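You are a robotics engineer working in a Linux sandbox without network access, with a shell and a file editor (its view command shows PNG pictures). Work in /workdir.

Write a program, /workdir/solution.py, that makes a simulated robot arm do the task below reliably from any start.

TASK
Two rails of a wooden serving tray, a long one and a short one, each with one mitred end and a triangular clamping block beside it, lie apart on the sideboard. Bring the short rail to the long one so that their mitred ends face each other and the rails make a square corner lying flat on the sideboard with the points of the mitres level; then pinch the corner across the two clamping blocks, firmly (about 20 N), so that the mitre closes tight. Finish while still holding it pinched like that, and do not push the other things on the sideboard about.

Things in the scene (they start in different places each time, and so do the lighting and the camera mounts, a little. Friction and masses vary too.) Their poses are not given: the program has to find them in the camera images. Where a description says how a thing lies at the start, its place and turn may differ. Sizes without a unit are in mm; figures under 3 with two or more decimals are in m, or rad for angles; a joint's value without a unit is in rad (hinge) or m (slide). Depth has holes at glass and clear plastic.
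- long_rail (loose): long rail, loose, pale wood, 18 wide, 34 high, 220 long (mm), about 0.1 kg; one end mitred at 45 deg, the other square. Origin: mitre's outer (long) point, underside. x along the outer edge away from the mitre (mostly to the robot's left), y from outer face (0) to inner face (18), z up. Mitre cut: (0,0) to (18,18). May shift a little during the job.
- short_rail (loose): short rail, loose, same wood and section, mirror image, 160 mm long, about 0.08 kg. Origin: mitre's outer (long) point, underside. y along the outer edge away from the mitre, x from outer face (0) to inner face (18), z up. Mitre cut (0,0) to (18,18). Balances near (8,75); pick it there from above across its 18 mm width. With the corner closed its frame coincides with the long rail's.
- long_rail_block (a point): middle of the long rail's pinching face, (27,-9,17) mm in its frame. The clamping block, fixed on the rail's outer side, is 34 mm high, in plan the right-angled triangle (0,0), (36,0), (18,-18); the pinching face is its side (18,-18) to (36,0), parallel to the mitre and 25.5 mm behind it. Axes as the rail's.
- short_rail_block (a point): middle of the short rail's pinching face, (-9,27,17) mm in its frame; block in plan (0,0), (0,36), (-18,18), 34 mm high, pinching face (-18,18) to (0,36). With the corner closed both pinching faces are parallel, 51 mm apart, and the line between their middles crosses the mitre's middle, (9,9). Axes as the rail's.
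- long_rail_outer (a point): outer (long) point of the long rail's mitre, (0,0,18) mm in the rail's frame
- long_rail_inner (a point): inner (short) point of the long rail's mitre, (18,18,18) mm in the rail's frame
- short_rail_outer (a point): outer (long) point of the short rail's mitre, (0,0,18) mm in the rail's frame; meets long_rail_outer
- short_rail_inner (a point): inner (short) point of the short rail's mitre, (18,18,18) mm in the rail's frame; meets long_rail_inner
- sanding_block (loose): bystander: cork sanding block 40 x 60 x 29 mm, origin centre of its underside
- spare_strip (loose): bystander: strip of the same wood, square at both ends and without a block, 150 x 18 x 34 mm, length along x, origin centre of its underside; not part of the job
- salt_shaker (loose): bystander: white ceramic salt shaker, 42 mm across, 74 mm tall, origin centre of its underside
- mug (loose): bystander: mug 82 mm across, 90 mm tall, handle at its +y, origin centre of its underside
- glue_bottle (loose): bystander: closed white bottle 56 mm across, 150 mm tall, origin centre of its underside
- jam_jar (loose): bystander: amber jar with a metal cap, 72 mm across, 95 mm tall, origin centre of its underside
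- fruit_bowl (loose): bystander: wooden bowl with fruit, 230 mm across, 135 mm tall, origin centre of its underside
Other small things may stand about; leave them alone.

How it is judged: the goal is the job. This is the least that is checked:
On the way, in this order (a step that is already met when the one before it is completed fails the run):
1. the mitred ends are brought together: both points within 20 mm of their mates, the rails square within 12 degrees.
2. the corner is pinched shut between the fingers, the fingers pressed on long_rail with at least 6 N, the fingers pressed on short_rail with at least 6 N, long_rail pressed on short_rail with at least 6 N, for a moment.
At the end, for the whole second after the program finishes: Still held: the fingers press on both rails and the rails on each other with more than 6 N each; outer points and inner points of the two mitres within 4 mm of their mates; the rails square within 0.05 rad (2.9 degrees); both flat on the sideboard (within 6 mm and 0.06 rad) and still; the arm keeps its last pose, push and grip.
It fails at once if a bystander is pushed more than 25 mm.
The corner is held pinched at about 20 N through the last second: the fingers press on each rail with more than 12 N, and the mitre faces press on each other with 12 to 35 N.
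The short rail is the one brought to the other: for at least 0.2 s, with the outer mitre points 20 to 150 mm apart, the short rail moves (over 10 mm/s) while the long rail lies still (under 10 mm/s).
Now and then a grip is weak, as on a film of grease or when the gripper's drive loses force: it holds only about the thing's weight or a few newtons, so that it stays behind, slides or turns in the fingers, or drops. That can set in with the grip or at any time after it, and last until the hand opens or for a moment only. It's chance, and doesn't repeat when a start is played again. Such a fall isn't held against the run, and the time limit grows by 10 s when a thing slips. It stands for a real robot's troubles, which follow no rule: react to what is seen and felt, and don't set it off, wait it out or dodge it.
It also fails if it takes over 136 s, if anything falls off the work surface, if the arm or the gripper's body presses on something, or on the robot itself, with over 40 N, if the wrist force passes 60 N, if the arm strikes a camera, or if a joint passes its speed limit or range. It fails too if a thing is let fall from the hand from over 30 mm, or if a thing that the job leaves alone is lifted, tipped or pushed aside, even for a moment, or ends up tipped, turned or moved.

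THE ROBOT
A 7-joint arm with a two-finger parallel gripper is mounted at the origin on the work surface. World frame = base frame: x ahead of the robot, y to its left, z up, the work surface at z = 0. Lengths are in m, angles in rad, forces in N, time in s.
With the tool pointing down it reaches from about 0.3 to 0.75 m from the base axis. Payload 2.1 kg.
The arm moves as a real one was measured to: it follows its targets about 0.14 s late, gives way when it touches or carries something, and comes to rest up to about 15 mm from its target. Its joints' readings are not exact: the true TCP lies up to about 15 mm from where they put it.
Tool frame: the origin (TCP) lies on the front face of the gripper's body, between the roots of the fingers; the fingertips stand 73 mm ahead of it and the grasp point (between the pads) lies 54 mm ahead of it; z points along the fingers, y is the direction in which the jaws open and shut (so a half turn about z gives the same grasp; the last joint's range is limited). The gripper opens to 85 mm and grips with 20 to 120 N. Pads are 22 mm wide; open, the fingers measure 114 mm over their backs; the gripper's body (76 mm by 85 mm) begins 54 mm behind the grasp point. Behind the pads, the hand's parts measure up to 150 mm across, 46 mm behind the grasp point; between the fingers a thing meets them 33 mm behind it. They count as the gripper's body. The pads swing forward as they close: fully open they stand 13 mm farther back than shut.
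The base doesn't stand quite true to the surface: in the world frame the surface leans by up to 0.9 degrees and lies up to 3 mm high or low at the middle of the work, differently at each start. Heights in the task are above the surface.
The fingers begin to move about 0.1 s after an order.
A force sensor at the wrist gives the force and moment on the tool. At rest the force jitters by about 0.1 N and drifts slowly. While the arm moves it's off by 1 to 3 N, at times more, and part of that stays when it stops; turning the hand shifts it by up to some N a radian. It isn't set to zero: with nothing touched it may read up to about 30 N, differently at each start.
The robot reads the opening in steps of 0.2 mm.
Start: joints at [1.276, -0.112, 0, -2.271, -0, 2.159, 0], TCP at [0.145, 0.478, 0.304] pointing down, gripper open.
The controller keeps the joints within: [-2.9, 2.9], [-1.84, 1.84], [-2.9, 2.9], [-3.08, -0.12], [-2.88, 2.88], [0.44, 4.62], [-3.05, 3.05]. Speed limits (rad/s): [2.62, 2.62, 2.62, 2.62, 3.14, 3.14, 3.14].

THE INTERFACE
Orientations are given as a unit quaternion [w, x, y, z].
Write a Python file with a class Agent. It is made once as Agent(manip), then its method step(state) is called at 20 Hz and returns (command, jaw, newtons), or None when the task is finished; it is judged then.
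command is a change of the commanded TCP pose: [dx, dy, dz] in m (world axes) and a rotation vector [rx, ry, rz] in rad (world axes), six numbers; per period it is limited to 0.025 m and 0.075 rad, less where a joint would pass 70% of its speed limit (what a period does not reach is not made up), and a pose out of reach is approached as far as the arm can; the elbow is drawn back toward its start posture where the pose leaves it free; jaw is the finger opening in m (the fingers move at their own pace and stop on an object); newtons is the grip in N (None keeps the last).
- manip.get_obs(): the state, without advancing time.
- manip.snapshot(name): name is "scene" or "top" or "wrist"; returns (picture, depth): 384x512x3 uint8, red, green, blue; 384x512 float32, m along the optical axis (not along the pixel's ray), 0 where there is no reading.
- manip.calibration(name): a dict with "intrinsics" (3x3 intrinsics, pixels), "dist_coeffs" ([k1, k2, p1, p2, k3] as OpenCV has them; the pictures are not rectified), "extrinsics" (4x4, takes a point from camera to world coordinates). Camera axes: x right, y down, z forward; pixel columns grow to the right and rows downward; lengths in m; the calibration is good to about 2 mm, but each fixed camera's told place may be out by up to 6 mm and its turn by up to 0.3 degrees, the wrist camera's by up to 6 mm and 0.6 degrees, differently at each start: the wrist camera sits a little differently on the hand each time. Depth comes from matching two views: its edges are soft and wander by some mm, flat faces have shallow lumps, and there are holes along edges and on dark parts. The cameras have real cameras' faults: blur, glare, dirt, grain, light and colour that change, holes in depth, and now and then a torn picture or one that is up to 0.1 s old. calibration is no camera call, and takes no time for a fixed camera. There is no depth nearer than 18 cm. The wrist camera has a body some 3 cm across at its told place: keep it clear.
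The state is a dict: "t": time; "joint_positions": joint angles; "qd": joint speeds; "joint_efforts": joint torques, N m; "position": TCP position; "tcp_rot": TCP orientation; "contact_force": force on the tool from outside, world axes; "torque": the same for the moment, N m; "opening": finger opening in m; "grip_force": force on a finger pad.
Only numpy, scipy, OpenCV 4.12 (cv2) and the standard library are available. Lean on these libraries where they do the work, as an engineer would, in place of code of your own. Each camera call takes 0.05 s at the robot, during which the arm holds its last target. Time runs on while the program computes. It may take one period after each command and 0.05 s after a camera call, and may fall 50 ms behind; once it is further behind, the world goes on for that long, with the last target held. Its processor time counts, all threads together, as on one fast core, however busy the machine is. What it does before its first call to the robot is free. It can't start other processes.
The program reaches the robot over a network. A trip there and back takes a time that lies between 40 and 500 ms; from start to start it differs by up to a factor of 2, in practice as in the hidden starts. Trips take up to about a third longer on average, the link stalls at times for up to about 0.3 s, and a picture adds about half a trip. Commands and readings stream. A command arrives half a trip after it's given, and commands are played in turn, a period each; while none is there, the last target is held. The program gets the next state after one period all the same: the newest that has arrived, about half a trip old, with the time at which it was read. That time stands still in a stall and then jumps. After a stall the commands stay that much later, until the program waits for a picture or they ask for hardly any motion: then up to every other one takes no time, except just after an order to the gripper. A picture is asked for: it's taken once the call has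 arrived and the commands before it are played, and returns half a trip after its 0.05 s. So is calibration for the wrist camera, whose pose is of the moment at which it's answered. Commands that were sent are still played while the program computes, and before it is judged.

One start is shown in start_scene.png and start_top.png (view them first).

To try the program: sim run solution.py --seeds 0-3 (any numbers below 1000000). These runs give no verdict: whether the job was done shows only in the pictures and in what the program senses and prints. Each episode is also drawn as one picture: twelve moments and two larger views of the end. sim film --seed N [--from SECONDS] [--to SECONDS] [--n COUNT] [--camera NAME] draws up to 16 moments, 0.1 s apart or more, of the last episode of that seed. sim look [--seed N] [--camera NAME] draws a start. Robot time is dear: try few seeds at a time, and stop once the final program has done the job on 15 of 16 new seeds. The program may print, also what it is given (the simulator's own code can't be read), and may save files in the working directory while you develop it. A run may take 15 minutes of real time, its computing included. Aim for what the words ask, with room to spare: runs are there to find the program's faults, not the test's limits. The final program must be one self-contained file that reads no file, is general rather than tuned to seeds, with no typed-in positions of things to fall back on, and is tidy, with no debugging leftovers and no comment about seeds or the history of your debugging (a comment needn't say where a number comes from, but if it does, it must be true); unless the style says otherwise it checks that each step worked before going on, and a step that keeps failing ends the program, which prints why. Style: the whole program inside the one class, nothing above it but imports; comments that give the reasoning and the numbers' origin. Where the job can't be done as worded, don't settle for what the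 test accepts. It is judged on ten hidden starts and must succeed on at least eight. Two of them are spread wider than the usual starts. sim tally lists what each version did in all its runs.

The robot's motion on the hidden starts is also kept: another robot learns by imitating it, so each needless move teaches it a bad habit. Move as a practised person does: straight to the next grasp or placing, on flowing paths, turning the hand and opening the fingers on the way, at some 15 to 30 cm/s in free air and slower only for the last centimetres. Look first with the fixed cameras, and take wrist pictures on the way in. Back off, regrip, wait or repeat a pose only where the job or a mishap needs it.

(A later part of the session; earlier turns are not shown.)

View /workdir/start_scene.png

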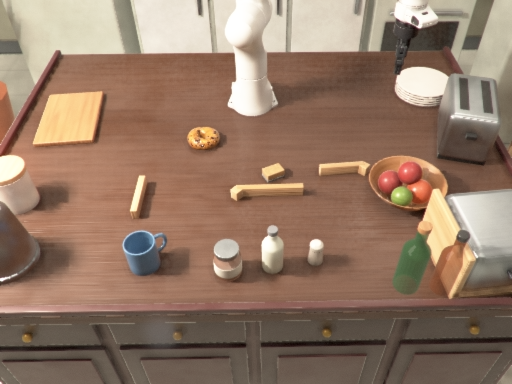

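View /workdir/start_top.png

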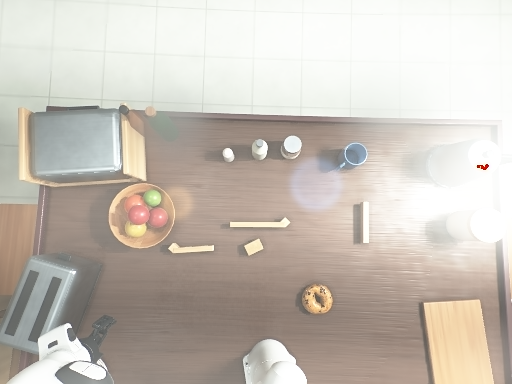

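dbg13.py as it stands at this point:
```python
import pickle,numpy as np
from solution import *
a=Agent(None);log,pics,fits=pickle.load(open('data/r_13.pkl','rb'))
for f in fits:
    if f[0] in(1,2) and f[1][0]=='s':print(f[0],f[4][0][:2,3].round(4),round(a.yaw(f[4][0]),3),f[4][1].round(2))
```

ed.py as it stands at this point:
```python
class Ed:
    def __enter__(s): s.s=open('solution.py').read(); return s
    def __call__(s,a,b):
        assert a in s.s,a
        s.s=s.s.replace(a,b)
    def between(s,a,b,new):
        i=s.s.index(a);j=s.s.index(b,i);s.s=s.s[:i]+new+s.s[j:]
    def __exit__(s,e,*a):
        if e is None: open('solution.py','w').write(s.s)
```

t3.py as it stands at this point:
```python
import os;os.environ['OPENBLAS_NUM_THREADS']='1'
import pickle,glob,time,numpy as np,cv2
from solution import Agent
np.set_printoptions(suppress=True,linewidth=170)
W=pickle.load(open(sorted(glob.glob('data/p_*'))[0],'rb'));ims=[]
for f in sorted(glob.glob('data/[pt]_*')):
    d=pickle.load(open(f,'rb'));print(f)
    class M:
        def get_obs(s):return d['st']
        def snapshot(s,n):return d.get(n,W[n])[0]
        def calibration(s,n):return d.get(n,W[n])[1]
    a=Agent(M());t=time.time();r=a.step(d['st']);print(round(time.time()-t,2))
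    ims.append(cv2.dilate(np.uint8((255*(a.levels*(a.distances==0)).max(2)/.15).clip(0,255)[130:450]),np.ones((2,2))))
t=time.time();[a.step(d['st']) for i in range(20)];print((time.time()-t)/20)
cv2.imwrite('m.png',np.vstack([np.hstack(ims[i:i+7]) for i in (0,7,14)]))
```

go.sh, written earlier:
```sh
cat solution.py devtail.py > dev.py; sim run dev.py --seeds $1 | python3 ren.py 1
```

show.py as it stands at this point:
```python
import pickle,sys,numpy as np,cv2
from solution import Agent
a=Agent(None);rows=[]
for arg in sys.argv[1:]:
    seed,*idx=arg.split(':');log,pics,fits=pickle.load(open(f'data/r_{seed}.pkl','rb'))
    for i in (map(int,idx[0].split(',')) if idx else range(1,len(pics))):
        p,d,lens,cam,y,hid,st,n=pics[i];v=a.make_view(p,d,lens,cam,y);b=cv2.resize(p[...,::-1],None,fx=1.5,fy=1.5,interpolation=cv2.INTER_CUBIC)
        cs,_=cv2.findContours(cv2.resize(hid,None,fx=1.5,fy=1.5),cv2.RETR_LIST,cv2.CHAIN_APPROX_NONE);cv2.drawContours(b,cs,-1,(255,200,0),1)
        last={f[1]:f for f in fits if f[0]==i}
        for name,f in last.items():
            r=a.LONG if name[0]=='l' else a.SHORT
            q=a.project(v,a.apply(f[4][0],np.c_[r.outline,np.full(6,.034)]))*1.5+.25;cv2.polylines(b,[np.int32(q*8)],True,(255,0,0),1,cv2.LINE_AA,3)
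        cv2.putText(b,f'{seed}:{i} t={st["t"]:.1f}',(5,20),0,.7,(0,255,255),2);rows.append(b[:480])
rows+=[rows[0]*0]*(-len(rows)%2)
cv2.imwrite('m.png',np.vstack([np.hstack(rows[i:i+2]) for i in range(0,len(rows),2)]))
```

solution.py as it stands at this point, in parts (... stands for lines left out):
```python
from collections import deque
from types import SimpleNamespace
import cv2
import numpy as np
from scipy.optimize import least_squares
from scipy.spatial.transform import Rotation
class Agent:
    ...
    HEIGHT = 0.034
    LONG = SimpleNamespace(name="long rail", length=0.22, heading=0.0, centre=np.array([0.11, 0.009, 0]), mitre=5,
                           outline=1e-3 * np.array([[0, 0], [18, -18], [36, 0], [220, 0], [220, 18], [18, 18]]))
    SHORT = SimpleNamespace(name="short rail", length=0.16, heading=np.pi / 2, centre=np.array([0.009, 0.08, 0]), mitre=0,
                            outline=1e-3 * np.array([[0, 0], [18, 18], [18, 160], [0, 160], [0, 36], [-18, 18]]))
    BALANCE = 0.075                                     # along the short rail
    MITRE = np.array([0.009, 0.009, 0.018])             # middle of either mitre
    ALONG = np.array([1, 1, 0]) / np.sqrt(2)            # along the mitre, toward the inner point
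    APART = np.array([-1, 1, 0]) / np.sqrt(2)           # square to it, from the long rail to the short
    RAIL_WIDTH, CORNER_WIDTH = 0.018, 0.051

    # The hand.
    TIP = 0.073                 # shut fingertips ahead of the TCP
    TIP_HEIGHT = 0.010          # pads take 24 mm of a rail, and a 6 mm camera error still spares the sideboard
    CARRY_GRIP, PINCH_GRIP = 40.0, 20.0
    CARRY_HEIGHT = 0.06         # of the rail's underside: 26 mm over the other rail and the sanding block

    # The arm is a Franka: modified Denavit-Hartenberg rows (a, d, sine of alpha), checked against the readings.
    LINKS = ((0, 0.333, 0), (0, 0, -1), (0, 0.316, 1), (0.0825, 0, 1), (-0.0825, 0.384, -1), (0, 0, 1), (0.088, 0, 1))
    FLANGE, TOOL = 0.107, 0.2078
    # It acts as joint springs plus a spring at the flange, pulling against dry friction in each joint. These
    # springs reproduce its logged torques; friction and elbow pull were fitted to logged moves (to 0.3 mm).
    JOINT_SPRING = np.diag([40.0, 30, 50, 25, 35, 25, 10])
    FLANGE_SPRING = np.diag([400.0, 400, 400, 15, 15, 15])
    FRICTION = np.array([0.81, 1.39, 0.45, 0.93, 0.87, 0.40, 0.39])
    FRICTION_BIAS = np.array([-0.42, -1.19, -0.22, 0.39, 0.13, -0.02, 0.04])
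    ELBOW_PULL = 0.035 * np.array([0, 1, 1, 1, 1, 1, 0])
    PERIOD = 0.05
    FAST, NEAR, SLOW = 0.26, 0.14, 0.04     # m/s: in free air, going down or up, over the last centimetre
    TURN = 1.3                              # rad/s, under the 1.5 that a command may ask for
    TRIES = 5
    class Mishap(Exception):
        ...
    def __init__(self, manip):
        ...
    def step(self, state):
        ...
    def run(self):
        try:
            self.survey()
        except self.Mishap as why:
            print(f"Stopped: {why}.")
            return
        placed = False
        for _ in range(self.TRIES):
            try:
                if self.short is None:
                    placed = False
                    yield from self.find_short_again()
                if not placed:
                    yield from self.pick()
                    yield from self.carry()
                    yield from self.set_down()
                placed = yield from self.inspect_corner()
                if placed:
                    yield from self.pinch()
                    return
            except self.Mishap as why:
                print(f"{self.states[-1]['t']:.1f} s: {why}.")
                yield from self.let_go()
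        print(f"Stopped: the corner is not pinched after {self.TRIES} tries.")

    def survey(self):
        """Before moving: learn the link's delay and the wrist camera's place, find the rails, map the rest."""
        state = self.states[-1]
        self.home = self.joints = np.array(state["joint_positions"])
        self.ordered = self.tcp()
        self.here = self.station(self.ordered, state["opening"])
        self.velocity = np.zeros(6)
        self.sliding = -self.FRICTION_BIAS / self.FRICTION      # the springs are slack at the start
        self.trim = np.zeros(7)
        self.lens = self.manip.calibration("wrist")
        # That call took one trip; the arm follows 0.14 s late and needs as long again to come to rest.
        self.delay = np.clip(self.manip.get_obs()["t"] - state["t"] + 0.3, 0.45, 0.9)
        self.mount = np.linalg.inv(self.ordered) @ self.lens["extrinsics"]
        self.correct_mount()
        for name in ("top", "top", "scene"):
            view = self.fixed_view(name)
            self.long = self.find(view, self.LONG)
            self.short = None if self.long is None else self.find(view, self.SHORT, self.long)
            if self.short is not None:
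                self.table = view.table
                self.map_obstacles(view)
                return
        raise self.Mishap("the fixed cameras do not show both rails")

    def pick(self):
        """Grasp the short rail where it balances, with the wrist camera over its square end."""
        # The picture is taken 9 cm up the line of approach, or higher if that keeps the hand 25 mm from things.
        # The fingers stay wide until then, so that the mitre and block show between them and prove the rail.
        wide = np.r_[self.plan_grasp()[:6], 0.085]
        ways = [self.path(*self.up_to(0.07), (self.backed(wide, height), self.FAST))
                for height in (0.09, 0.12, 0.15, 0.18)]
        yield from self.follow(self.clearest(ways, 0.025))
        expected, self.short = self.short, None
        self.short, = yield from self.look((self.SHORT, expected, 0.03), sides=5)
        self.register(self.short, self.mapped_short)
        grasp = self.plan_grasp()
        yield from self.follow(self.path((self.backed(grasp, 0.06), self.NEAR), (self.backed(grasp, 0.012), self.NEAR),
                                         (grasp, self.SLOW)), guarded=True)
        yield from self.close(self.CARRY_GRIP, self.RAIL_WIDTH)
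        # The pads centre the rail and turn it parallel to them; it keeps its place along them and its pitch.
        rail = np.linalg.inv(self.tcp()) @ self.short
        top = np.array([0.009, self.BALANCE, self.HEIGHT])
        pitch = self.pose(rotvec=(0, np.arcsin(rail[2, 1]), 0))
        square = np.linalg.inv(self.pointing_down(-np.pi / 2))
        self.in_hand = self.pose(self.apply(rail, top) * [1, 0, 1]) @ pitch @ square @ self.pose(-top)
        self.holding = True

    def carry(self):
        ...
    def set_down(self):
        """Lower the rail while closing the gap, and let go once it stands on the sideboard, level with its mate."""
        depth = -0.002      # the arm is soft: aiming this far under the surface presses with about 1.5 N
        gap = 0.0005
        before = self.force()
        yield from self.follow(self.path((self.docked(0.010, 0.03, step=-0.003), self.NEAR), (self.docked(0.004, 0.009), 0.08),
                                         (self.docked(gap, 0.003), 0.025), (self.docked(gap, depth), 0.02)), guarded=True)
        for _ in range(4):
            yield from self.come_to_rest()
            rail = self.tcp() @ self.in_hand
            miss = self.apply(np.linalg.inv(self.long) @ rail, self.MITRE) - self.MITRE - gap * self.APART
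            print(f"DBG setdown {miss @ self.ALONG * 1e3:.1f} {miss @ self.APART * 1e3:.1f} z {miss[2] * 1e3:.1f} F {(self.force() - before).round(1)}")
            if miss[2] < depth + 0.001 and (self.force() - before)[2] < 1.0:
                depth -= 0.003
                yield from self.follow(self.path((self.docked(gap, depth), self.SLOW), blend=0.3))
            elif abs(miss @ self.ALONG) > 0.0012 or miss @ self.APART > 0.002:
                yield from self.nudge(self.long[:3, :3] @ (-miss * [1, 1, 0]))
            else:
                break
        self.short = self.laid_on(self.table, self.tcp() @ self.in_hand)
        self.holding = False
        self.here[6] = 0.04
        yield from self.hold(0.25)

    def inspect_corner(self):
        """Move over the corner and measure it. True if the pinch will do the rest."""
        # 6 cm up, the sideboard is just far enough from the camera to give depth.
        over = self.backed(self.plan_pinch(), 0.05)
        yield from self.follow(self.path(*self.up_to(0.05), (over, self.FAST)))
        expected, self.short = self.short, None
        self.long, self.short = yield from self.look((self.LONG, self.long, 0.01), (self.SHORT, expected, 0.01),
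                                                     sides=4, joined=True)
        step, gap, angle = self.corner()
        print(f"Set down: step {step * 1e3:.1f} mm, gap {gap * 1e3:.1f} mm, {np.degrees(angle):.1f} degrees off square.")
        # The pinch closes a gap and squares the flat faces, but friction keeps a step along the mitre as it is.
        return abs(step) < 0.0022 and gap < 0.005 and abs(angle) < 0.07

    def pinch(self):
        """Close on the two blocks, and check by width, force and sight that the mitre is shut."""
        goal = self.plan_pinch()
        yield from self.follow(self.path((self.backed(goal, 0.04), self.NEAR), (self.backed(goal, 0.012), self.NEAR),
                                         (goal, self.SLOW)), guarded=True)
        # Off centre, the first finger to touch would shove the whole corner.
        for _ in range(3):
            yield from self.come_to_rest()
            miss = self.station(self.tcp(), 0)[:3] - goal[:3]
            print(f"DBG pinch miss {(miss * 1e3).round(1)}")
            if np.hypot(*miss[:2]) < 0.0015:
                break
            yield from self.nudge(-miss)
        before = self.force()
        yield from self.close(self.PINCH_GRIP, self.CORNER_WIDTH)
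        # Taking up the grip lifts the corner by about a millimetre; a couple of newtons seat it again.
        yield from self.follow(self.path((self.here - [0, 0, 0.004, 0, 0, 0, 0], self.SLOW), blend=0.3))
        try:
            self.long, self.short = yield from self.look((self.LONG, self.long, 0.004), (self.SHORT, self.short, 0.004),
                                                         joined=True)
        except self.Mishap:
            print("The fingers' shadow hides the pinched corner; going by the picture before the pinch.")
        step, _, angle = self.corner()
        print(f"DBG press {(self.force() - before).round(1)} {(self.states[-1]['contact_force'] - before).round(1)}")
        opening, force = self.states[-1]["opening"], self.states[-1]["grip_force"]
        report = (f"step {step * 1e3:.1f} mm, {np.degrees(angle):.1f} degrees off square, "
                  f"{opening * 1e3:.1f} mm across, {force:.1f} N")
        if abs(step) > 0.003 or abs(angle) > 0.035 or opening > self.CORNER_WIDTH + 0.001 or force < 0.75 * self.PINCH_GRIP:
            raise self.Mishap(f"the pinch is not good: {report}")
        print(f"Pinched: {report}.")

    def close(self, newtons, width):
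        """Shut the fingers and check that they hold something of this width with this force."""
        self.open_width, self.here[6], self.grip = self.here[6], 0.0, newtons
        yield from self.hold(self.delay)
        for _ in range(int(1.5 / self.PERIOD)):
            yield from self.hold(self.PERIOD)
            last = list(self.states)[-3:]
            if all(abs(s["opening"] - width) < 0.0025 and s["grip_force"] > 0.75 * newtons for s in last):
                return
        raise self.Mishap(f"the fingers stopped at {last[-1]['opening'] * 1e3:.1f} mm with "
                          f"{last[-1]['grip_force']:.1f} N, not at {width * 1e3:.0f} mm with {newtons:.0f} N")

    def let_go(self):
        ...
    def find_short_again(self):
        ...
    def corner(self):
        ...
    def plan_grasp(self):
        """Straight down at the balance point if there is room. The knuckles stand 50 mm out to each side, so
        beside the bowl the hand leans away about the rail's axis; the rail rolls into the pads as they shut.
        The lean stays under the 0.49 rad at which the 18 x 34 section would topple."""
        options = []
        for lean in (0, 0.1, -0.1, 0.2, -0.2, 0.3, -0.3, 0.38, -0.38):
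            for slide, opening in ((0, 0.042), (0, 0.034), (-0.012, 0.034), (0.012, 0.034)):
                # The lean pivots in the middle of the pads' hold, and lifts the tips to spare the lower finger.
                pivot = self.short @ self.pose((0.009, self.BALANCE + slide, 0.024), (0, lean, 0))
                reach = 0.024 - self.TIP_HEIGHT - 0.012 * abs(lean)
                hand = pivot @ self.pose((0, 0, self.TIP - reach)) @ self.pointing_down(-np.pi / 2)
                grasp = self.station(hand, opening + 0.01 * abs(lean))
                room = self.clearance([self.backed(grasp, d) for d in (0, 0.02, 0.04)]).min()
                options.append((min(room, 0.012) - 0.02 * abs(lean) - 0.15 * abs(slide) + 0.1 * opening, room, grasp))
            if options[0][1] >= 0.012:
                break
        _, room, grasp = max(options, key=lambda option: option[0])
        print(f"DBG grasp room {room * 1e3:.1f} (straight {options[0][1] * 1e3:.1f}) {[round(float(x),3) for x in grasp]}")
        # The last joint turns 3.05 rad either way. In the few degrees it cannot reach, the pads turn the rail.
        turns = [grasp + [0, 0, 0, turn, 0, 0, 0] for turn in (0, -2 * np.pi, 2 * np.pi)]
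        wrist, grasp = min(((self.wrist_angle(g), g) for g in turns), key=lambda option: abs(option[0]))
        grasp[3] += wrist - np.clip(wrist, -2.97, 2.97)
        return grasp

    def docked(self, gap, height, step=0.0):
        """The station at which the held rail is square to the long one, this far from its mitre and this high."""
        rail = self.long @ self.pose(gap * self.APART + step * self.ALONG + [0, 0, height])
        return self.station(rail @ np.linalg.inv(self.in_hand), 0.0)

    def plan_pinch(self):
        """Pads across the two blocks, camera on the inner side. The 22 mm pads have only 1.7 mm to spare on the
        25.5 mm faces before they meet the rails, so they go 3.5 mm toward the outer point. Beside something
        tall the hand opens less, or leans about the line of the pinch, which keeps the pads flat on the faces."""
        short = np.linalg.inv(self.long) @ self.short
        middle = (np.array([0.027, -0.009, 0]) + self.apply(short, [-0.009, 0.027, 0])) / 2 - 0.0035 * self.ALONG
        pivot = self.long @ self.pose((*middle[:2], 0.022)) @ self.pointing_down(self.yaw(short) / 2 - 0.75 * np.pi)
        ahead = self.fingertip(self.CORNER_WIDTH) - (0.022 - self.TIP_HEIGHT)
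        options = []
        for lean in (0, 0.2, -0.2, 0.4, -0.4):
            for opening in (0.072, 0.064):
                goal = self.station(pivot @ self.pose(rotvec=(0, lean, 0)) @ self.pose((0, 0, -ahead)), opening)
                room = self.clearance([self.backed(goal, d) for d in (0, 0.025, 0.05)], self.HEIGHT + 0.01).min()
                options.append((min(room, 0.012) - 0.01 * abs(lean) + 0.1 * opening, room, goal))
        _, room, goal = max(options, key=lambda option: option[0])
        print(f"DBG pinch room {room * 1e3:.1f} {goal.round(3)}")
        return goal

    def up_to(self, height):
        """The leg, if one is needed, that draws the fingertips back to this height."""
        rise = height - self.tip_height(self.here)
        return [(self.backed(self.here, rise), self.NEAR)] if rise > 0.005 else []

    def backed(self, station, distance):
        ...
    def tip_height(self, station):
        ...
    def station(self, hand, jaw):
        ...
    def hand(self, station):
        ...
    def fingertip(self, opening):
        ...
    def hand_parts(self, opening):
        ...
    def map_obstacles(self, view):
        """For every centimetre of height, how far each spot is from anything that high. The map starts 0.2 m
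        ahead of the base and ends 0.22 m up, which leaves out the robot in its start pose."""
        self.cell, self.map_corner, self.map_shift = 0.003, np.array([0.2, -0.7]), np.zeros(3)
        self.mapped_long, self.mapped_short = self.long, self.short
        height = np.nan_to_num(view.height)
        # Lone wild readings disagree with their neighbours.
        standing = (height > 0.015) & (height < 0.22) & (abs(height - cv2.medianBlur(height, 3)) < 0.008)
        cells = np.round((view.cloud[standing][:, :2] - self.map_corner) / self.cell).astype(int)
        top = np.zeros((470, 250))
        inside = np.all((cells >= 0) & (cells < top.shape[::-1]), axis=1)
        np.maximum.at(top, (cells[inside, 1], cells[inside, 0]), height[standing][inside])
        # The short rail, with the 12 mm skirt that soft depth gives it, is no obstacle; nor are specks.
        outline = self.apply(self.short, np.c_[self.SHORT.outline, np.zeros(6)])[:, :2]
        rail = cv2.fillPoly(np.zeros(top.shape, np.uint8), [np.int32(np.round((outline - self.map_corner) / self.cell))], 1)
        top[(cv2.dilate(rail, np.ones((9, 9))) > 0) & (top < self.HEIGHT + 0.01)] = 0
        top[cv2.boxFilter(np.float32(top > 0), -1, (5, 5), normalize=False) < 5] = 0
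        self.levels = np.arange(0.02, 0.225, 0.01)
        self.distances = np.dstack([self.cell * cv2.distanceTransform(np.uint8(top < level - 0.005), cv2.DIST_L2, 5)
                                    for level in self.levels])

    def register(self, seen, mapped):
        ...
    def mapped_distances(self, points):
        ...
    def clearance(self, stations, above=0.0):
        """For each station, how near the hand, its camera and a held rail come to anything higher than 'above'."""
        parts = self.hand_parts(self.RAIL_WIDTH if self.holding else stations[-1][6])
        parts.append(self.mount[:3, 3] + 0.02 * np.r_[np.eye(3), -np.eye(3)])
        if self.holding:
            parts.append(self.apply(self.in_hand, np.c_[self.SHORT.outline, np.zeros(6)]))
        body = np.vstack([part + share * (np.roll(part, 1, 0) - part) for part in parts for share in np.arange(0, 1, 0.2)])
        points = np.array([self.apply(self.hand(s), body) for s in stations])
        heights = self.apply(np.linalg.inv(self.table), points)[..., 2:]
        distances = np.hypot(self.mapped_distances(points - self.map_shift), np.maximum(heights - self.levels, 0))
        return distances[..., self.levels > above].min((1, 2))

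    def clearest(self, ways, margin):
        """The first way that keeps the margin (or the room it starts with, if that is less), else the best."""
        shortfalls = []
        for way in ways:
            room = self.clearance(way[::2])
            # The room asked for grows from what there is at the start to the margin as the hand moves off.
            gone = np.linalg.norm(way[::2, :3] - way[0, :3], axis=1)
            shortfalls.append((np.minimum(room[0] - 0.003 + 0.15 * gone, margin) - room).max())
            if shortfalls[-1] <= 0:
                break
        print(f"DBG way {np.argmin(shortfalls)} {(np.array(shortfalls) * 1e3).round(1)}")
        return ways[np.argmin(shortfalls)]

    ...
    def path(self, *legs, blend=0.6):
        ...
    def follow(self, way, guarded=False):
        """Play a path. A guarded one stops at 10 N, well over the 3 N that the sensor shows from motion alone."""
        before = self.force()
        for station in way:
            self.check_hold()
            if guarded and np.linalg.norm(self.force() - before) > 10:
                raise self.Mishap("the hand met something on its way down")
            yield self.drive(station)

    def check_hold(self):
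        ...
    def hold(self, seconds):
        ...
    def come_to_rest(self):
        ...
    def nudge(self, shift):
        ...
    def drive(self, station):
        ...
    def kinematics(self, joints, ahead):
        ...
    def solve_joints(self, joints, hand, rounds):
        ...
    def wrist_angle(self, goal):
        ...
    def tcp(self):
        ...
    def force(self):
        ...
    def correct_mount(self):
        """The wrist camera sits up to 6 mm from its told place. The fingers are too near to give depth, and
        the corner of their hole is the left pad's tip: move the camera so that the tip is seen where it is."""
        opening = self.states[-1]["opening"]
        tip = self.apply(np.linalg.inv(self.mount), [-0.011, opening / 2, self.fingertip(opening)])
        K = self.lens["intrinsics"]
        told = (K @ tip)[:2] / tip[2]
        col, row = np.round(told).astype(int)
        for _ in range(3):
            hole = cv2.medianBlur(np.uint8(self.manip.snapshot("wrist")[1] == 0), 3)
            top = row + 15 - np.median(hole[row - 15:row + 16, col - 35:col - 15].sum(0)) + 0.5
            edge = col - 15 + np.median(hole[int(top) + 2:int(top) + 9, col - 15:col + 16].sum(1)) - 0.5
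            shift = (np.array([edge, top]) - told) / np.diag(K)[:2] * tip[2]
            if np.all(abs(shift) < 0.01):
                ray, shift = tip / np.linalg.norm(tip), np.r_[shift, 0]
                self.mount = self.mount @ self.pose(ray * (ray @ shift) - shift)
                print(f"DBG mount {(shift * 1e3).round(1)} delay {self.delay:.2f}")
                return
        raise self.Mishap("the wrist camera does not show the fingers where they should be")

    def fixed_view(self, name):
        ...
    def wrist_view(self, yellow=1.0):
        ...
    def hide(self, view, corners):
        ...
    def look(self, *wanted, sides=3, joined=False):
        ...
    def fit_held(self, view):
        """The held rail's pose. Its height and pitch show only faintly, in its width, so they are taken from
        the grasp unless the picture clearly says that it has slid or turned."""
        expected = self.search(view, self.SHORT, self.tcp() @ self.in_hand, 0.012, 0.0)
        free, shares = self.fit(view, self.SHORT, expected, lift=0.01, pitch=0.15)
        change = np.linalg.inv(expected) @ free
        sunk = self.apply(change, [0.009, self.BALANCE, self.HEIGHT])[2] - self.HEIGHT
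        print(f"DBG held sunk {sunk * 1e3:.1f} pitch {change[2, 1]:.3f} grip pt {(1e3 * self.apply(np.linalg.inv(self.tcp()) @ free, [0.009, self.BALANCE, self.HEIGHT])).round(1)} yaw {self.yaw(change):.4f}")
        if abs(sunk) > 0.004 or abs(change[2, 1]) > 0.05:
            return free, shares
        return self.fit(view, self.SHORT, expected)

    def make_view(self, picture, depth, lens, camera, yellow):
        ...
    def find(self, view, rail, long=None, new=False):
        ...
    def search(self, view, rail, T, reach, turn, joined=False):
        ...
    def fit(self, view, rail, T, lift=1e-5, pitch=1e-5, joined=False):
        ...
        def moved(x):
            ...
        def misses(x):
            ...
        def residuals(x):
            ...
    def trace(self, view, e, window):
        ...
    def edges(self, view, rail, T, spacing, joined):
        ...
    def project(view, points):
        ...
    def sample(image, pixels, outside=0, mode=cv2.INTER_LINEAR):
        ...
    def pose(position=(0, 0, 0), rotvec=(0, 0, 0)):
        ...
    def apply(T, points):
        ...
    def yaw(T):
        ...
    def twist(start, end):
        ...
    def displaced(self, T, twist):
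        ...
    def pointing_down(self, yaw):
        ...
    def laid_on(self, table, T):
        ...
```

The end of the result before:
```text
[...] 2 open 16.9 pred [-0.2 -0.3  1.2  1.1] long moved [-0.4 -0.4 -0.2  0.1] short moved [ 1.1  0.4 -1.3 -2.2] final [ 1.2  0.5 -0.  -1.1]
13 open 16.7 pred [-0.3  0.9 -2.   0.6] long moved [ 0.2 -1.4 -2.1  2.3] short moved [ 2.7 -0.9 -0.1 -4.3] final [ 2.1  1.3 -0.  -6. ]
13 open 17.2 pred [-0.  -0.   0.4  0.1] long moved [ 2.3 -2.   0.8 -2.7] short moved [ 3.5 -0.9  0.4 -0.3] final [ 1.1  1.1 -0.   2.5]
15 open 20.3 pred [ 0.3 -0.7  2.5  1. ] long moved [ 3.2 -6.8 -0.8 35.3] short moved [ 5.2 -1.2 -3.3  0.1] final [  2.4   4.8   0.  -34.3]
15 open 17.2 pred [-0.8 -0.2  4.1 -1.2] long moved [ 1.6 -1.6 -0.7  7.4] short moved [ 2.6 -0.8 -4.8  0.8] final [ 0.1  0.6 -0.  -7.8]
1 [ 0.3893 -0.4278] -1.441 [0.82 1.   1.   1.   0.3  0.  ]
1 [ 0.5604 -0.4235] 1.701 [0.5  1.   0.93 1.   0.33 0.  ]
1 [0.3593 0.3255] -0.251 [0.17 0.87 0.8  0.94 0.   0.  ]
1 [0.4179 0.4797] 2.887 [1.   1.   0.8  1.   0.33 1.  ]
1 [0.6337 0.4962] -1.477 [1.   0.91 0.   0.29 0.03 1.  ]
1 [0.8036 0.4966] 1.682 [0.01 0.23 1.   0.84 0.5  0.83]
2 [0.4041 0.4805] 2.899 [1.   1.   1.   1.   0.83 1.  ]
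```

```bash
cd /workdir; cat > dbg13.py <<'E'
import pickle,numpy as np,sys
from solution import *
ims=[]
for seed,k in ((13,1),(2,0),(15,0)):
    a=Agent(None);log,pics,fits=pickle.load(open(f'data/r_{seed}.pkl','rb'))
    v=a.make_view(*pics[k][:5]);a.long=a.find(v,a.LONG);a.short=a.find(v,a.SHORT,a.long);a.table=v.table;a.map_obstacles(v)
    w=a.make_view(*pics[k+1][:5]);S=[f for f in fits if f[0]==k+1][-1][4][0]
    im=np.full((600,600,3),255,np.uint8)
    def put(P,h,col,r):
        for p,z in zip(P,h):
            if abs(p[1]-.075)<.03: cv2.circle(im,(int(300+p[0]*3000),int(550-z*3000)),r,col,-1)
    ok=~np.isnan(w.height);put(a.apply(np.linalg.inv(S),w.cloud[ok]),w.height[ok],(200,200,0),1)
    ok=~np.isnan(v.height);put(a.apply(np.linalg.inv(a.short),v.cloud[ok]),v.height[ok],(0,160,0),2)
    top=(a.levels*(a.distances==0)).max(2);r,c=np.nonzero(top);P=np.c_[np.c_[c,r]*a.cell+a.map_corner,0*r]
    put(a.apply(np.linalg.inv(a.short),P),top[r,c],(0,0,255),2)
    n=next(i for i,l in enumerate(log) if l[4]);a.states.append(log[n][0])
    for part in a.hand_parts(.038):
        Q=a.apply(np.linalg.inv(S)@a.tcp(),part);cv2.polylines(im,[cv2.convexHull(np.int32(np.c_[300+Q[:,0]*3000,550-Q[:,2]*3000]))],True,(0,0,0))
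    ims.append(im)
cv2.imwrite('m.png',np.hstack(ims))
E
python3 dbg13.py
```

View /workdir/m.png

```text
DBG find long rail 1.43 1.08
DBG find short rail 1.29 1.13
DBG find long rail 1.44 1.02
DBG find short rail 1.44 1.10
DBG find long rail 1.42 0.88
DBG find short rail 1.45 1.14
```

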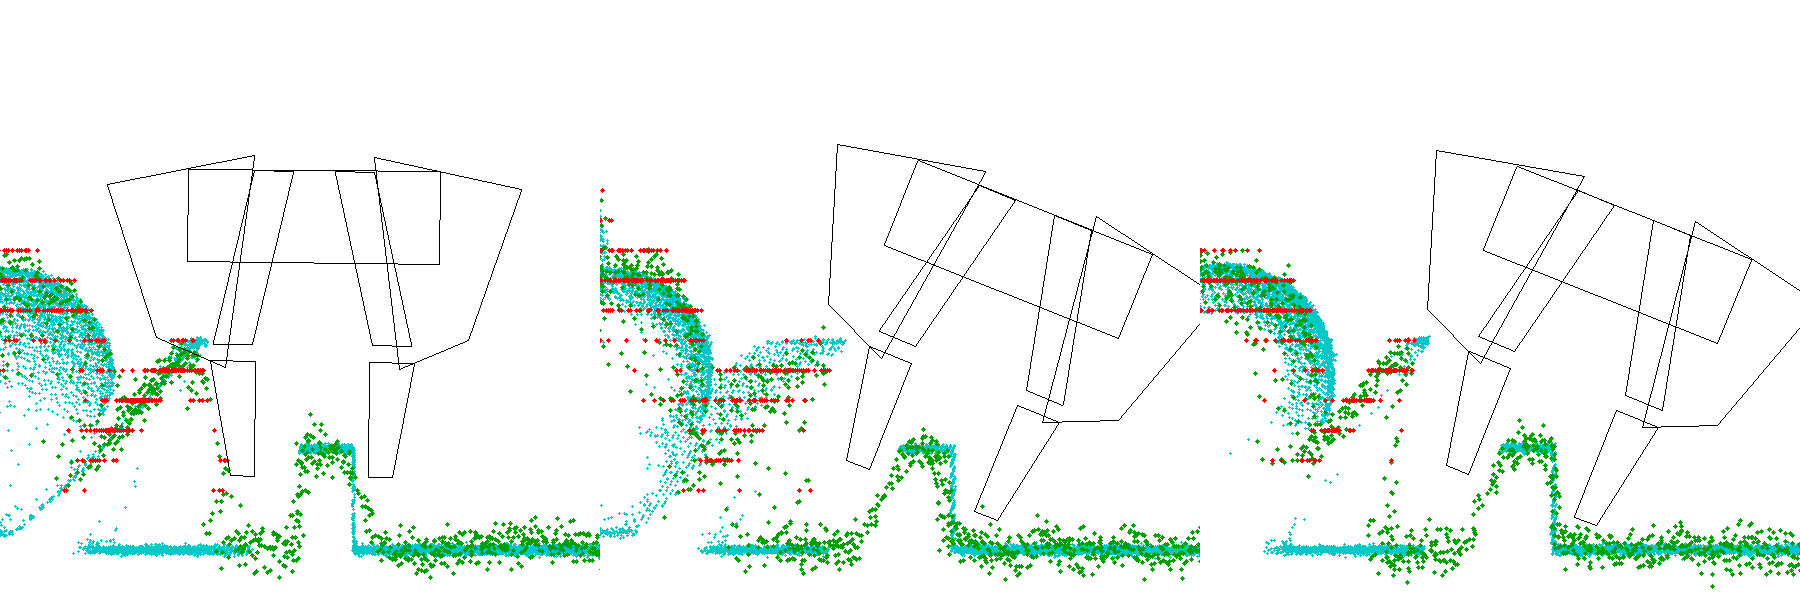

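```bash
cd /workdir; python3 - <<'E'
from ed import Ed
with Ed() as r:
    r.between("        # Lone wild readings disagree","        cells = np.round((view.cloud","""        # Lone wild readings disagree with their neighbours, and the false ramp that soft depth hangs from a
        # high edge has much higher ones.
        smooth = cv2.medianBlur(height, 3)
        standing = (abs(height - smooth) < 0.008) & (height > cv2.dilate(smooth, np.ones((3, 3))) - 0.015)
        standing &= (height > 0.015) & (height < 0.22)
""")
    r("""        self.distances = np.dstack([self.cell * cv2.distanceTransform(np.uint8(top < level - 0.005), cv2.DIST_L2, 5)
                                    for level in self.levels])""","""        # Compared with the wrist camera's depth, the top camera's loses a cell or so of a thin rim.
        top = cv2.dilate(top, cv2.getStructuringElement(cv2.MORPH_CROSS, (3, 3)))
        self.distances = np.dstack([self.cell * cv2.distanceTransform(np.uint8(top < level - 0.005), cv2.DIST_L2, 5)
                                    for level in self.levels])""")
    r('''"""For each station, how near the hand, its camera and a held rail come to anything higher than 'above'."""''',
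      '''"""For each station, how near points on the hand, its camera and a held rail are to things over 'above'."""''')
    r("""        return distances[..., self.levels > above].min((1, 2))
""","""        return distances[..., self.levels > above].min(2)

    def crowding(self, goal, above=0.0):
        \"\"\"How badly the last 4 cm of the approach to a goal fall short of 10 mm of room, over all of the hand.\"\"\"
        room = self.clearance([self.backed(goal, distance) for distance in (0, 0.02, 0.04)], above)
        return np.linalg.norm(np.maximum(0.01 - room, 0))
""")
    r("room = self.clearance(way[::2])","room = self.clearance(way[::2]).min(1)")
    r.between("                room = self.clearance([self.backed(grasp","        # The last joint turns","""                options.append((self.crowding(grasp) + 0.03 * abs(lean) + 0.2 * abs(slide) - 0.1 * opening, grasp))
        grasp = min(options, key=lambda option: option[0])[1]
        print(f"DBG grasp room {self.clearance([grasp]).min() * 1e3:.1f} {[round(float(x),3) for x in grasp]}")
""")
    r.between("                room = self.clearance([self.backed(goal, d) for d in (0, 0.025","    def up_to(","""                options.append((self.crowding(goal, self.HEIGHT + 0.01) + 0.02 * abs(lean) - 0.1 * opening, goal))
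        goal = min(options, key=lambda option: option[0])[1]
        print(f"DBG pinch room {self.clearance([goal], .044).min() * 1e3:.1f} {goal.round(3)}")
        return goal

""")
    r.between("        placed = False\n        for _ in range(self.TRIES)","    def survey(",'''        seen = placed = False
        for _ in range(self.TRIES):
            try:
                if self.short is None:
                    seen = placed = False
                    yield from self.find_short_again()
                if not placed:
                    if not seen:
                        yield from self.approach()
                    yield from self.pick()
                    yield from self.carry()
                    yield from self.set_down()
                placed, seen = (yield from self.inspect_corner()), True
                if placed:
                    yield from self.pinch()
                    return
            except self.Mishap as why:
                print(f"{self.states[-1]['t']:.1f} s: {why}.")
                seen = False
                yield from self.let_go()
        print(f"Stopped: the corner is not pinched after {self.TRIES} tries.")

''')
    r('''    def pick(self):
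        """Grasp the short rail where it balances, with the wrist camera over its square end."""
''','''    def approach(self):
        """Go over the short rail and measure it."""
''')
    r.between("        grasp = self.plan_grasp()\n        yield from self.follow(self.path((self.backed(grasp, 0.06)","        # The pads centre",'''
    def pick(self):
        """Grasp the short rail where it balances, with the wrist camera over its square end."""
        grasp = self.plan_grasp()
        yield from self.follow(self.path((self.backed(grasp, 0.05), self.NEAR), (self.backed(grasp, 0.012), self.NEAR),
                                         (grasp, self.SLOW)), guarded=True)
        yield from self.take_hold()

    def take_hold(self):
        # Taken at a lean, the rail may stay cocked between the pads and hold them up to 6 mm wider.
        yield from self.close(self.CARRY_GRIP, self.RAIL_WIDTH - 0.003, self.RAIL_WIDTH + 0.006)
''')
    r.between("        depth = -0.002 ","        for _ in range(4):\n            yield from self.come_to_rest()\n            rail",'''        # The arm is soft: aiming 2 mm under the surface presses with about 1.5 N. The pinch closes the last
        # millimetre, whereas closing it here would swing the long rail's end aside.
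        depth, gap = -0.002, 0.001
        legs = [(self.docked(0.010, 0.03, step=-0.003), self.NEAR), (self.docked(0.004, 0.009), 0.08)]
        if self.states[-1]["opening"] > self.RAIL_WIDTH + 0.0005:
            yield from self.regrip()
            legs = [(self.docked(0.008, 0.004), self.SLOW)]
        before = self.force()
        yield from self.follow(self.path(*legs, (self.docked(gap, 0.003), 0.025), (self.docked(gap, depth), 0.02)),
                               guarded=True)
''')
    r("rail = self.tcp() @ self.in_hand\n            miss = self.apply(np.linalg.inv(self.long) @ rail, self.MITRE) - self.MITRE - gap * self.APART",
      "aimed = self.hand(self.here) @ self.in_hand\n            miss = (self.apply(self.tcp() @ self.in_hand, self.MITRE) - self.apply(aimed, self.MITRE)) @ self.long[:3, :3]")
    r("if miss[2] < depth + 0.001 and","if miss[2] < 0.001 and")
    r("    def inspect_corner(self):",'''    def regrip(self):
        """A cocked rail would snap round on touching down. Stand it short of the mitre and take it squarely."""
        yield from self.follow(self.path((self.docked(0.014, 0.012), self.NEAR), (self.docked(0.014, -0.002), self.SLOW)),
                               guarded=True)
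        self.holding, self.here[6] = False, 0.03
        self.short = self.laid_on(self.table, self.hand(self.here) @ self.in_hand)
        yield from self.follow(self.path((self.here - [0, 0, self.tip_height(self.here) - self.TIP_HEIGHT, 0, 0, 0, 0], self.SLOW)))
        yield from self.take_hold()

    def inspect_corner(self):''')
    r("rail = self.long @ self.pose(gap * self.APART + step * self.ALONG + [0, 0, height])","rail = self.long @ self.pose(gap * self.APART + step * self.ALONG + [0, 0, height] - self.LANDING)")
    r("    # The arm is a Franka","    LANDING = np.array([0.0014, 0.0007, 0])     # mean of where the rail lands less where it was aimed, as measured\n\n    # The arm is a Franka")
    r("yield from self.close(self.PINCH_GRIP, self.CORNER_WIDTH)","yield from self.close(self.PINCH_GRIP, self.CORNER_WIDTH - 0.002, self.CORNER_WIDTH + 0.001)")
    r(" or opening > self.CORNER_WIDTH + 0.001 or force"," or force")
    r("self.here - [0, 0, 0.004, 0, 0, 0, 0]","self.here - [0, 0, 0.003, 0, 0, 0, 0]")
    r('''    def close(self, newtons, width):
        """Shut the fingers and check that they hold something of this width with this force."""''','''    def close(self, newtons, least, most):
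        """Shut the fingers and check that they stop between these openings and press with this force."""''')
    r('abs(s["opening"] - width) < 0.0025 and','least < s["opening"] < most and')
    r("not at {width * 1e3:.0f} mm with","not at {least * 1e3:.0f} to {most * 1e3:.0f} mm with")
    r("""            edge = col - 15 + np.median(hole[int(top) + 2:int(top) + 9, col - 15:col + 16].sum(1)) - 0.5
""","""            # The hole overlaps the pad by 2 pixels: with that taken off, a held rail is seen midway between the pads.
            edge = col - 15 + np.median(hole[int(top) + 2:int(top) + 9, col - 15:col + 16].sum(1)) - 2.5
""")
    r("if abs(sunk) > 0.004 or","if sunk < -0.004 or")
    r("stops at 10 N, well over","stops at 7 N, well over");r("- before) > 10:","- before) > 7:")
E
python3 t3.py | grep -E "way|grasp" | paste - - ; bash go.sh 13,15,11,32
```

```text
DBG grasp room 45.0 [0.53, 0.344, 0.015, 2.61, 0.0, -0.015, 0.042]	DBG way 0 [-38.8]
DBG grasp room 9.6 [0.454, 0.349, 0.022, -2.904, 0.379, 0.085, 0.038]	DBG way 0 [-39.6]
DBG grasp room 9.6 [0.509, 0.331, 0.017, -2.678, 0.182, 0.105, 0.036]	DBG way 0 [-32.]
DBG grasp room 47.1 [0.564, 0.161, 0.013, -2.648, 0.01, 0.001, 0.042]	DBG way 0 [-63.4]
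DBG grasp room 64.6 [0.335, 0.341, 0.01, -1.186, 0.013, 0.002, 0.042]	DBG way 0 [-59.3]
DBG grasp room 75.5 [0.464, 0.292, 0.011, -1.528, -0.001, 0.01, 0.042]	DBG way 0 [-57.]
DBG grasp room 22.8 [0.571, 0.312, 0.016, -1.87, -0.0, 0.01, 0.042]	DBG way 0 [-19.3]
DBG grasp room 87.1 [0.594, 0.229, 0.013, 2.312, 0.011, -0.01, 0.042]	DBG way 0 [-54.9]
DBG grasp room 12.9 [0.366, 0.394, 0.01, 1.206, -0.113, -0.282, 0.037]	DBG way 0 [-34.2]
DBG grasp room 9.0 [0.394, 0.409, 0.02, 1.315, -0.089, -0.365, 0.038]	DBG way 0 [-41.9]
DBG grasp room 7.9 [0.473, 0.331, 0.017, -2.982, 0.388, 0.061, 0.038]	DBG way 0 [-39.7]
DBG grasp room 81.5 [0.579, 0.208, 0.012, -2.808, -0.01, 0.003, 0.042]	DBG way 0 [-78.2]
DBG grasp room 58.8 [0.441, 0.133, 0.003, -0.842, 0.006, -0.012, 0.042]	DBG way 0 [-71.8]
DBG grasp room 109.1 [0.494, 0.227, 0.017, -0.693, -0.014, -0.007, 0.042]	DBG way 0 [-65.5]
DBG grasp room 46.8 [0.511, 0.193, 0.007, -3.074, 0.014, -0.007, 0.042]	DBG way 0 [-59.9]
DBG grasp room 55.8 [0.549, 0.352, 0.013, -1.652, 0.003, -0.009, 0.042]	DBG way 0 [-17.]
DBG grasp room 72.4 [0.532, 0.239, 0.014, -1.249, 0.003, -0.008, 0.042]	DBG way 0 [-43.1]
DBG grasp room 103.0 [0.391, 0.109, 0.008, 1.291, -0.015, 0.002, 0.042]	DBG way 0 [-116.7]
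DBG grasp room 71.2 [0.439, 0.188, 0.012, -0.366, 0.007, -0.018, 0.042]	DBG way 0 [-79.1]
DBG grasp room 6.0 [0.629, 0.221, 0.017, -1.651, 0.003, -0.006, 0.034]	DBG way 0 [-11.7]
DBG grasp room 39.8 [0.588, 0.2, 0.013, 1.104, -0.002, 0.013, 0.042]	DBG way 0 [-37.]
DBG grasp room 85.5 [0.535, 0.209, 0.012, 2.461, 0.007, -0.011, 0.042]	DBG way 0 [-77.1]
seed 13: ran (27.35 s, 1.5 s of it while the program computed)
  peaks (forces smoothed over 0.04 s; joint_speed as a share of its limit): {'wrist_N': 7.83, 'joint_speed': 0.35}
  printed:
    1799216190.935
    DBG mount [1.2 2.  0. ] delay 0.52
    DBG find long rail 1.43 1.03
    DBG find short rail 1.19 1.18
    DBG find long rail 1.43 1.08
    DBG find short rail 1.31 1.16
    DBG grasp room 10.8 [0.394, 0.409, 0.02, 1.314, -0.09, -0.365, 0.038]
    DBG way 0 [-40.9]
    DBG look t=6.1 [[1.0, 1.0, 1.0, 1.0, 0.5, 1.0]]
    DBG grasp room 8.3 [0.38, 0.41, 0.024, 1.328, -0.08, -0.356, 0.038]
    DBG way 5 [16.  16.  16.  16.   1.5 -0. ]
    DBG held sunk -3.9 pitch 0.018 grip pt [-0.3  1.3 58.9] yaw 0.0008
    DBG look t=13.3 [[0.95, 1.0, 1.0], [1.0, 1.0, 1.0]]
    DBG setdown 0.6 -0.5 z 1.3 F [-0.4  0.4  1.5]
    DBG pinch room 115.8 [ 5.91e-01 -1.87e-01  1.20e-02 -1.28e+00  1.40e-02 -1.00e-03  7.20e-02]
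    DBG look t=20.9 [[1.0, 1.0, 1.0, 1.0, 1.0], [1.0, 1.0, 1.0, 1.0, 1.0]]
    Set down: step 0.2 mm, gap -0.5 mm, -0.4 degrees off square.
    DBG pinch room 111.6 [ 0.594 -0.187  0.012 -1.281  0.011 -0.006  0.072]
    DBG pinch miss [ 0.3  0.2 -1.5]
    DBG look t=25.8 [[1.0, 1.0, 0.97], [1.0, 1.0, 1.0, 0.4]]
    DBG press [-0.3 -0.2  0.6] [-0.7 -0.2  2.3]
    Pinched: step -0.3 mm, 0.1 degrees off square, 50.5 mm across, 21.5 N.
seed 15: ran (26.11 s, 1.01 s of it while the program computed)
  peaks (forces smoothed over 0.04 s; joint_speed as a share of its limit): {'wrist_N': 9.43, 'joint_speed': 0.47}
  printed:
    1799216190.839
    DBG mount [-7.1  1.9  0. ] delay 0.50
    DBG find long rail 1.42 0.88
    DBG find short rail 1.45 1.14
    DBG grasp room 8.3 [0.473, 0.331, 0.017, -2.982, 0.389, 0.061, 0.038]
    DBG way 0 [-39.9]
    DBG look t=6.6 [[1.0, 1.0, 1.0, 1.0, 0.67, 1.0]]
    DBG grasp room 9.0 [0.475, 0.337, 0.02, -2.973, 0.395, 0.062, 0.038]
    DBG way 0 [-3.]
    DBG held sunk 2.2 pitch 0.011 grip pt [-0.2  1.1 54.6] yaw -0.0019
    DBG look t=13.1 [[0.85, 1.0, 1.0], [1.0, 1.0, 1.0]]
    DBG setdown 0.2 -0.6 z 1.8 F [ 1.5 -0.4 -4.7]
    DBG pinch room 62.5 [ 0.577 -0.242  0.006 -1.019  0.004 -0.02   0.072]
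    DBG look t=20.6 [[1.0, 0.52, 1.0, 1.0, 0.99], [1.0, 1.0, 1.0, 1.0, 1.0]]
    Set down: step -1.0 mm, gap 0.4 mm, -0.7 degrees off square.
    DBG pinch room 60.7 [ 5.810e-01 -2.410e-01  6.000e-03 -1.016e+00  1.000e-03 -1.500e-02
      7.200e-02]
    DBG pinch miss [ 0.3  0.3 -1.3]
    DBG look t=24.6 [[0.88, 1.0, 0.99], [1.0, 1.0, 1.0, 0.56]]
    DBG press [-0.5  0.1 -0.3] [-1.2  0.4  2.1]
    Pinched: step -1.0 mm, 0.1 degrees off square, 50.5 mm across, 21.6 N.
seed 11: ran (24.36 s, 1.2 s of it while the program computed)
  peaks (forces smoothed over 0.04 s; joint_speed as a share of its limit): {'wrist_N': 12.28, 'joint_speed': 0.33}
  printed:
    1799216190.918
    DBG mount [1.2 4.3 0. ] delay 0.52
    DBG find long rail 1.08 0.85
    DBG find long rail 1.40 0.99
    DBG find short rail 1.37 1.00
    DBG grasp room 9.0 [0.366, 0.394, 0.01, 1.206, -0.113, -0.282, 0.045]
    DBG way 0 [-36.3]
    DBG look t=5.7 [[1.0, 1.0, 1.0, 0.97, 0.67, 1.0]]
    DBG grasp room 8.4 [0.371, 0.406, 0.008, 1.212, -0.096, -0.281, 0.045]
    DBG way 5 [16.  16.  11.8  6.1  5.3 -2.9]
    DBG held sunk -1.2 pitch 0.038 grip pt [-0.5  0.4 59. ] yaw 0.0049
    DBG look t=12.7 [[0.91, 1.0, 1.0], [1.0, 1.0, 1.0]]
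    DBG setdown 0.2 0.4 z 0.3 F [-0.3  0.2  0.3]
    DBG setdown 0.1 0.2 z 3.0 F [-0.3  0.   0.6]
    DBG pinch room 112.0 [ 0.581 -0.183  0.006 -1.496  0.004 -0.025  0.072]
    DBG look t=18.6 [[1.0, 1.0, 1.0, 1.0, 1.0], [1.0, 1.0, 1.0, 1.0, 1.0]]
    Set down: step 0.4 mm, gap 2.1 mm, -1.2 degrees off square.
    DBG pinch room 111.5 [ 0.582 -0.185  0.005 -1.492 -0.005 -0.026  0.072]
    DBG pinch miss [ 0.2  0.2 -1.3]
    DBG look t=22.8 [[1.0, 1.0, 1.0], [0.97, 1.0, 0.93, 1.0]]
    DBG press [-0.2  0.   2.2] [-1.1  0.3  4.1]
    Pinched: step 0.7 mm, -0.0 degrees off square, 50.7 mm across, 21.8 N.
seed 32: ran (21.56 s, 0.78 s of it while the program computed)
  peaks (forces smoothed over 0.04 s; joint_speed as a share of its limit): {'wrist_N': 4.99, 'joint_speed': 0.41}
  printed:
    1799216190.936
    DBG mount [-1.8  1.2  0. ] delay 0.47
    DBG find long rail 1.45 1.04
    DBG find short rail 1.46 1.09
    DBG grasp room 6.6 [0.629, 0.221, 0.017, -1.651, 0.003, -0.005, 0.034]
    DBG way 0 [-13.6]
    DBG look t=5.5 [[1.0, 1.0, 1.0, 1.0, 1.0, 1.0]]
    DBG grasp room 6.6 [0.631, 0.224, 0.019, -1.648, 0.011, -0.012, 0.034]
    DBG way 0 [-3.]
    DBG held sunk -1.5 pitch -0.066 grip pt [-11.9   0.3  51.3] yaw -0.0125
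    DBG look t=11.5 [[0.98, 1.0, 1.0], [1.0, 1.0, 1.0]]
    DBG setdown -0.4 -0.2 z 4.5 F [-0.6  0.4  2.4]
    DBG pinch room 77.9 [ 0.593 -0.216  0.014 -0.982 -0.004 -0.016  0.072]
    DBG look t=16.1 [[1.0, 1.0, 1.0, 1.0, 1.0], [1.0, 1.0, 0.97, 1.0, 1.0]]
    Set down: step -0.5 mm, gap -0.2 mm, 0.1 degrees off square.
    DBG pinch room 77.9 [ 0.594 -0.214  0.014 -0.983 -0.003 -0.015  0.072]
    DBG pinch miss [ 0.2  0.  -1.2]
    DBG look t=20.0 [[1.0, 1.0, 1.0], [0.97, 1.0, 0.84, 1.0]]
    DBG press [-0.4  0.1  2.4] [-0.9  0.5  3. ]
    Pinched: step -1.0 mm, 0.1 degrees off square, 50.5 mm across, 22.1 N.
seed 11 drawn, picture: /workdir/pics/film_34_11.png
seed 13 drawn, picture: /workdir/pics/film_34_13.png
seed 15 drawn, picture: /workdir/pics/film_34_15.png
seed 32 drawn, picture: /workdir/pics/film_34_32.png
4 run
```

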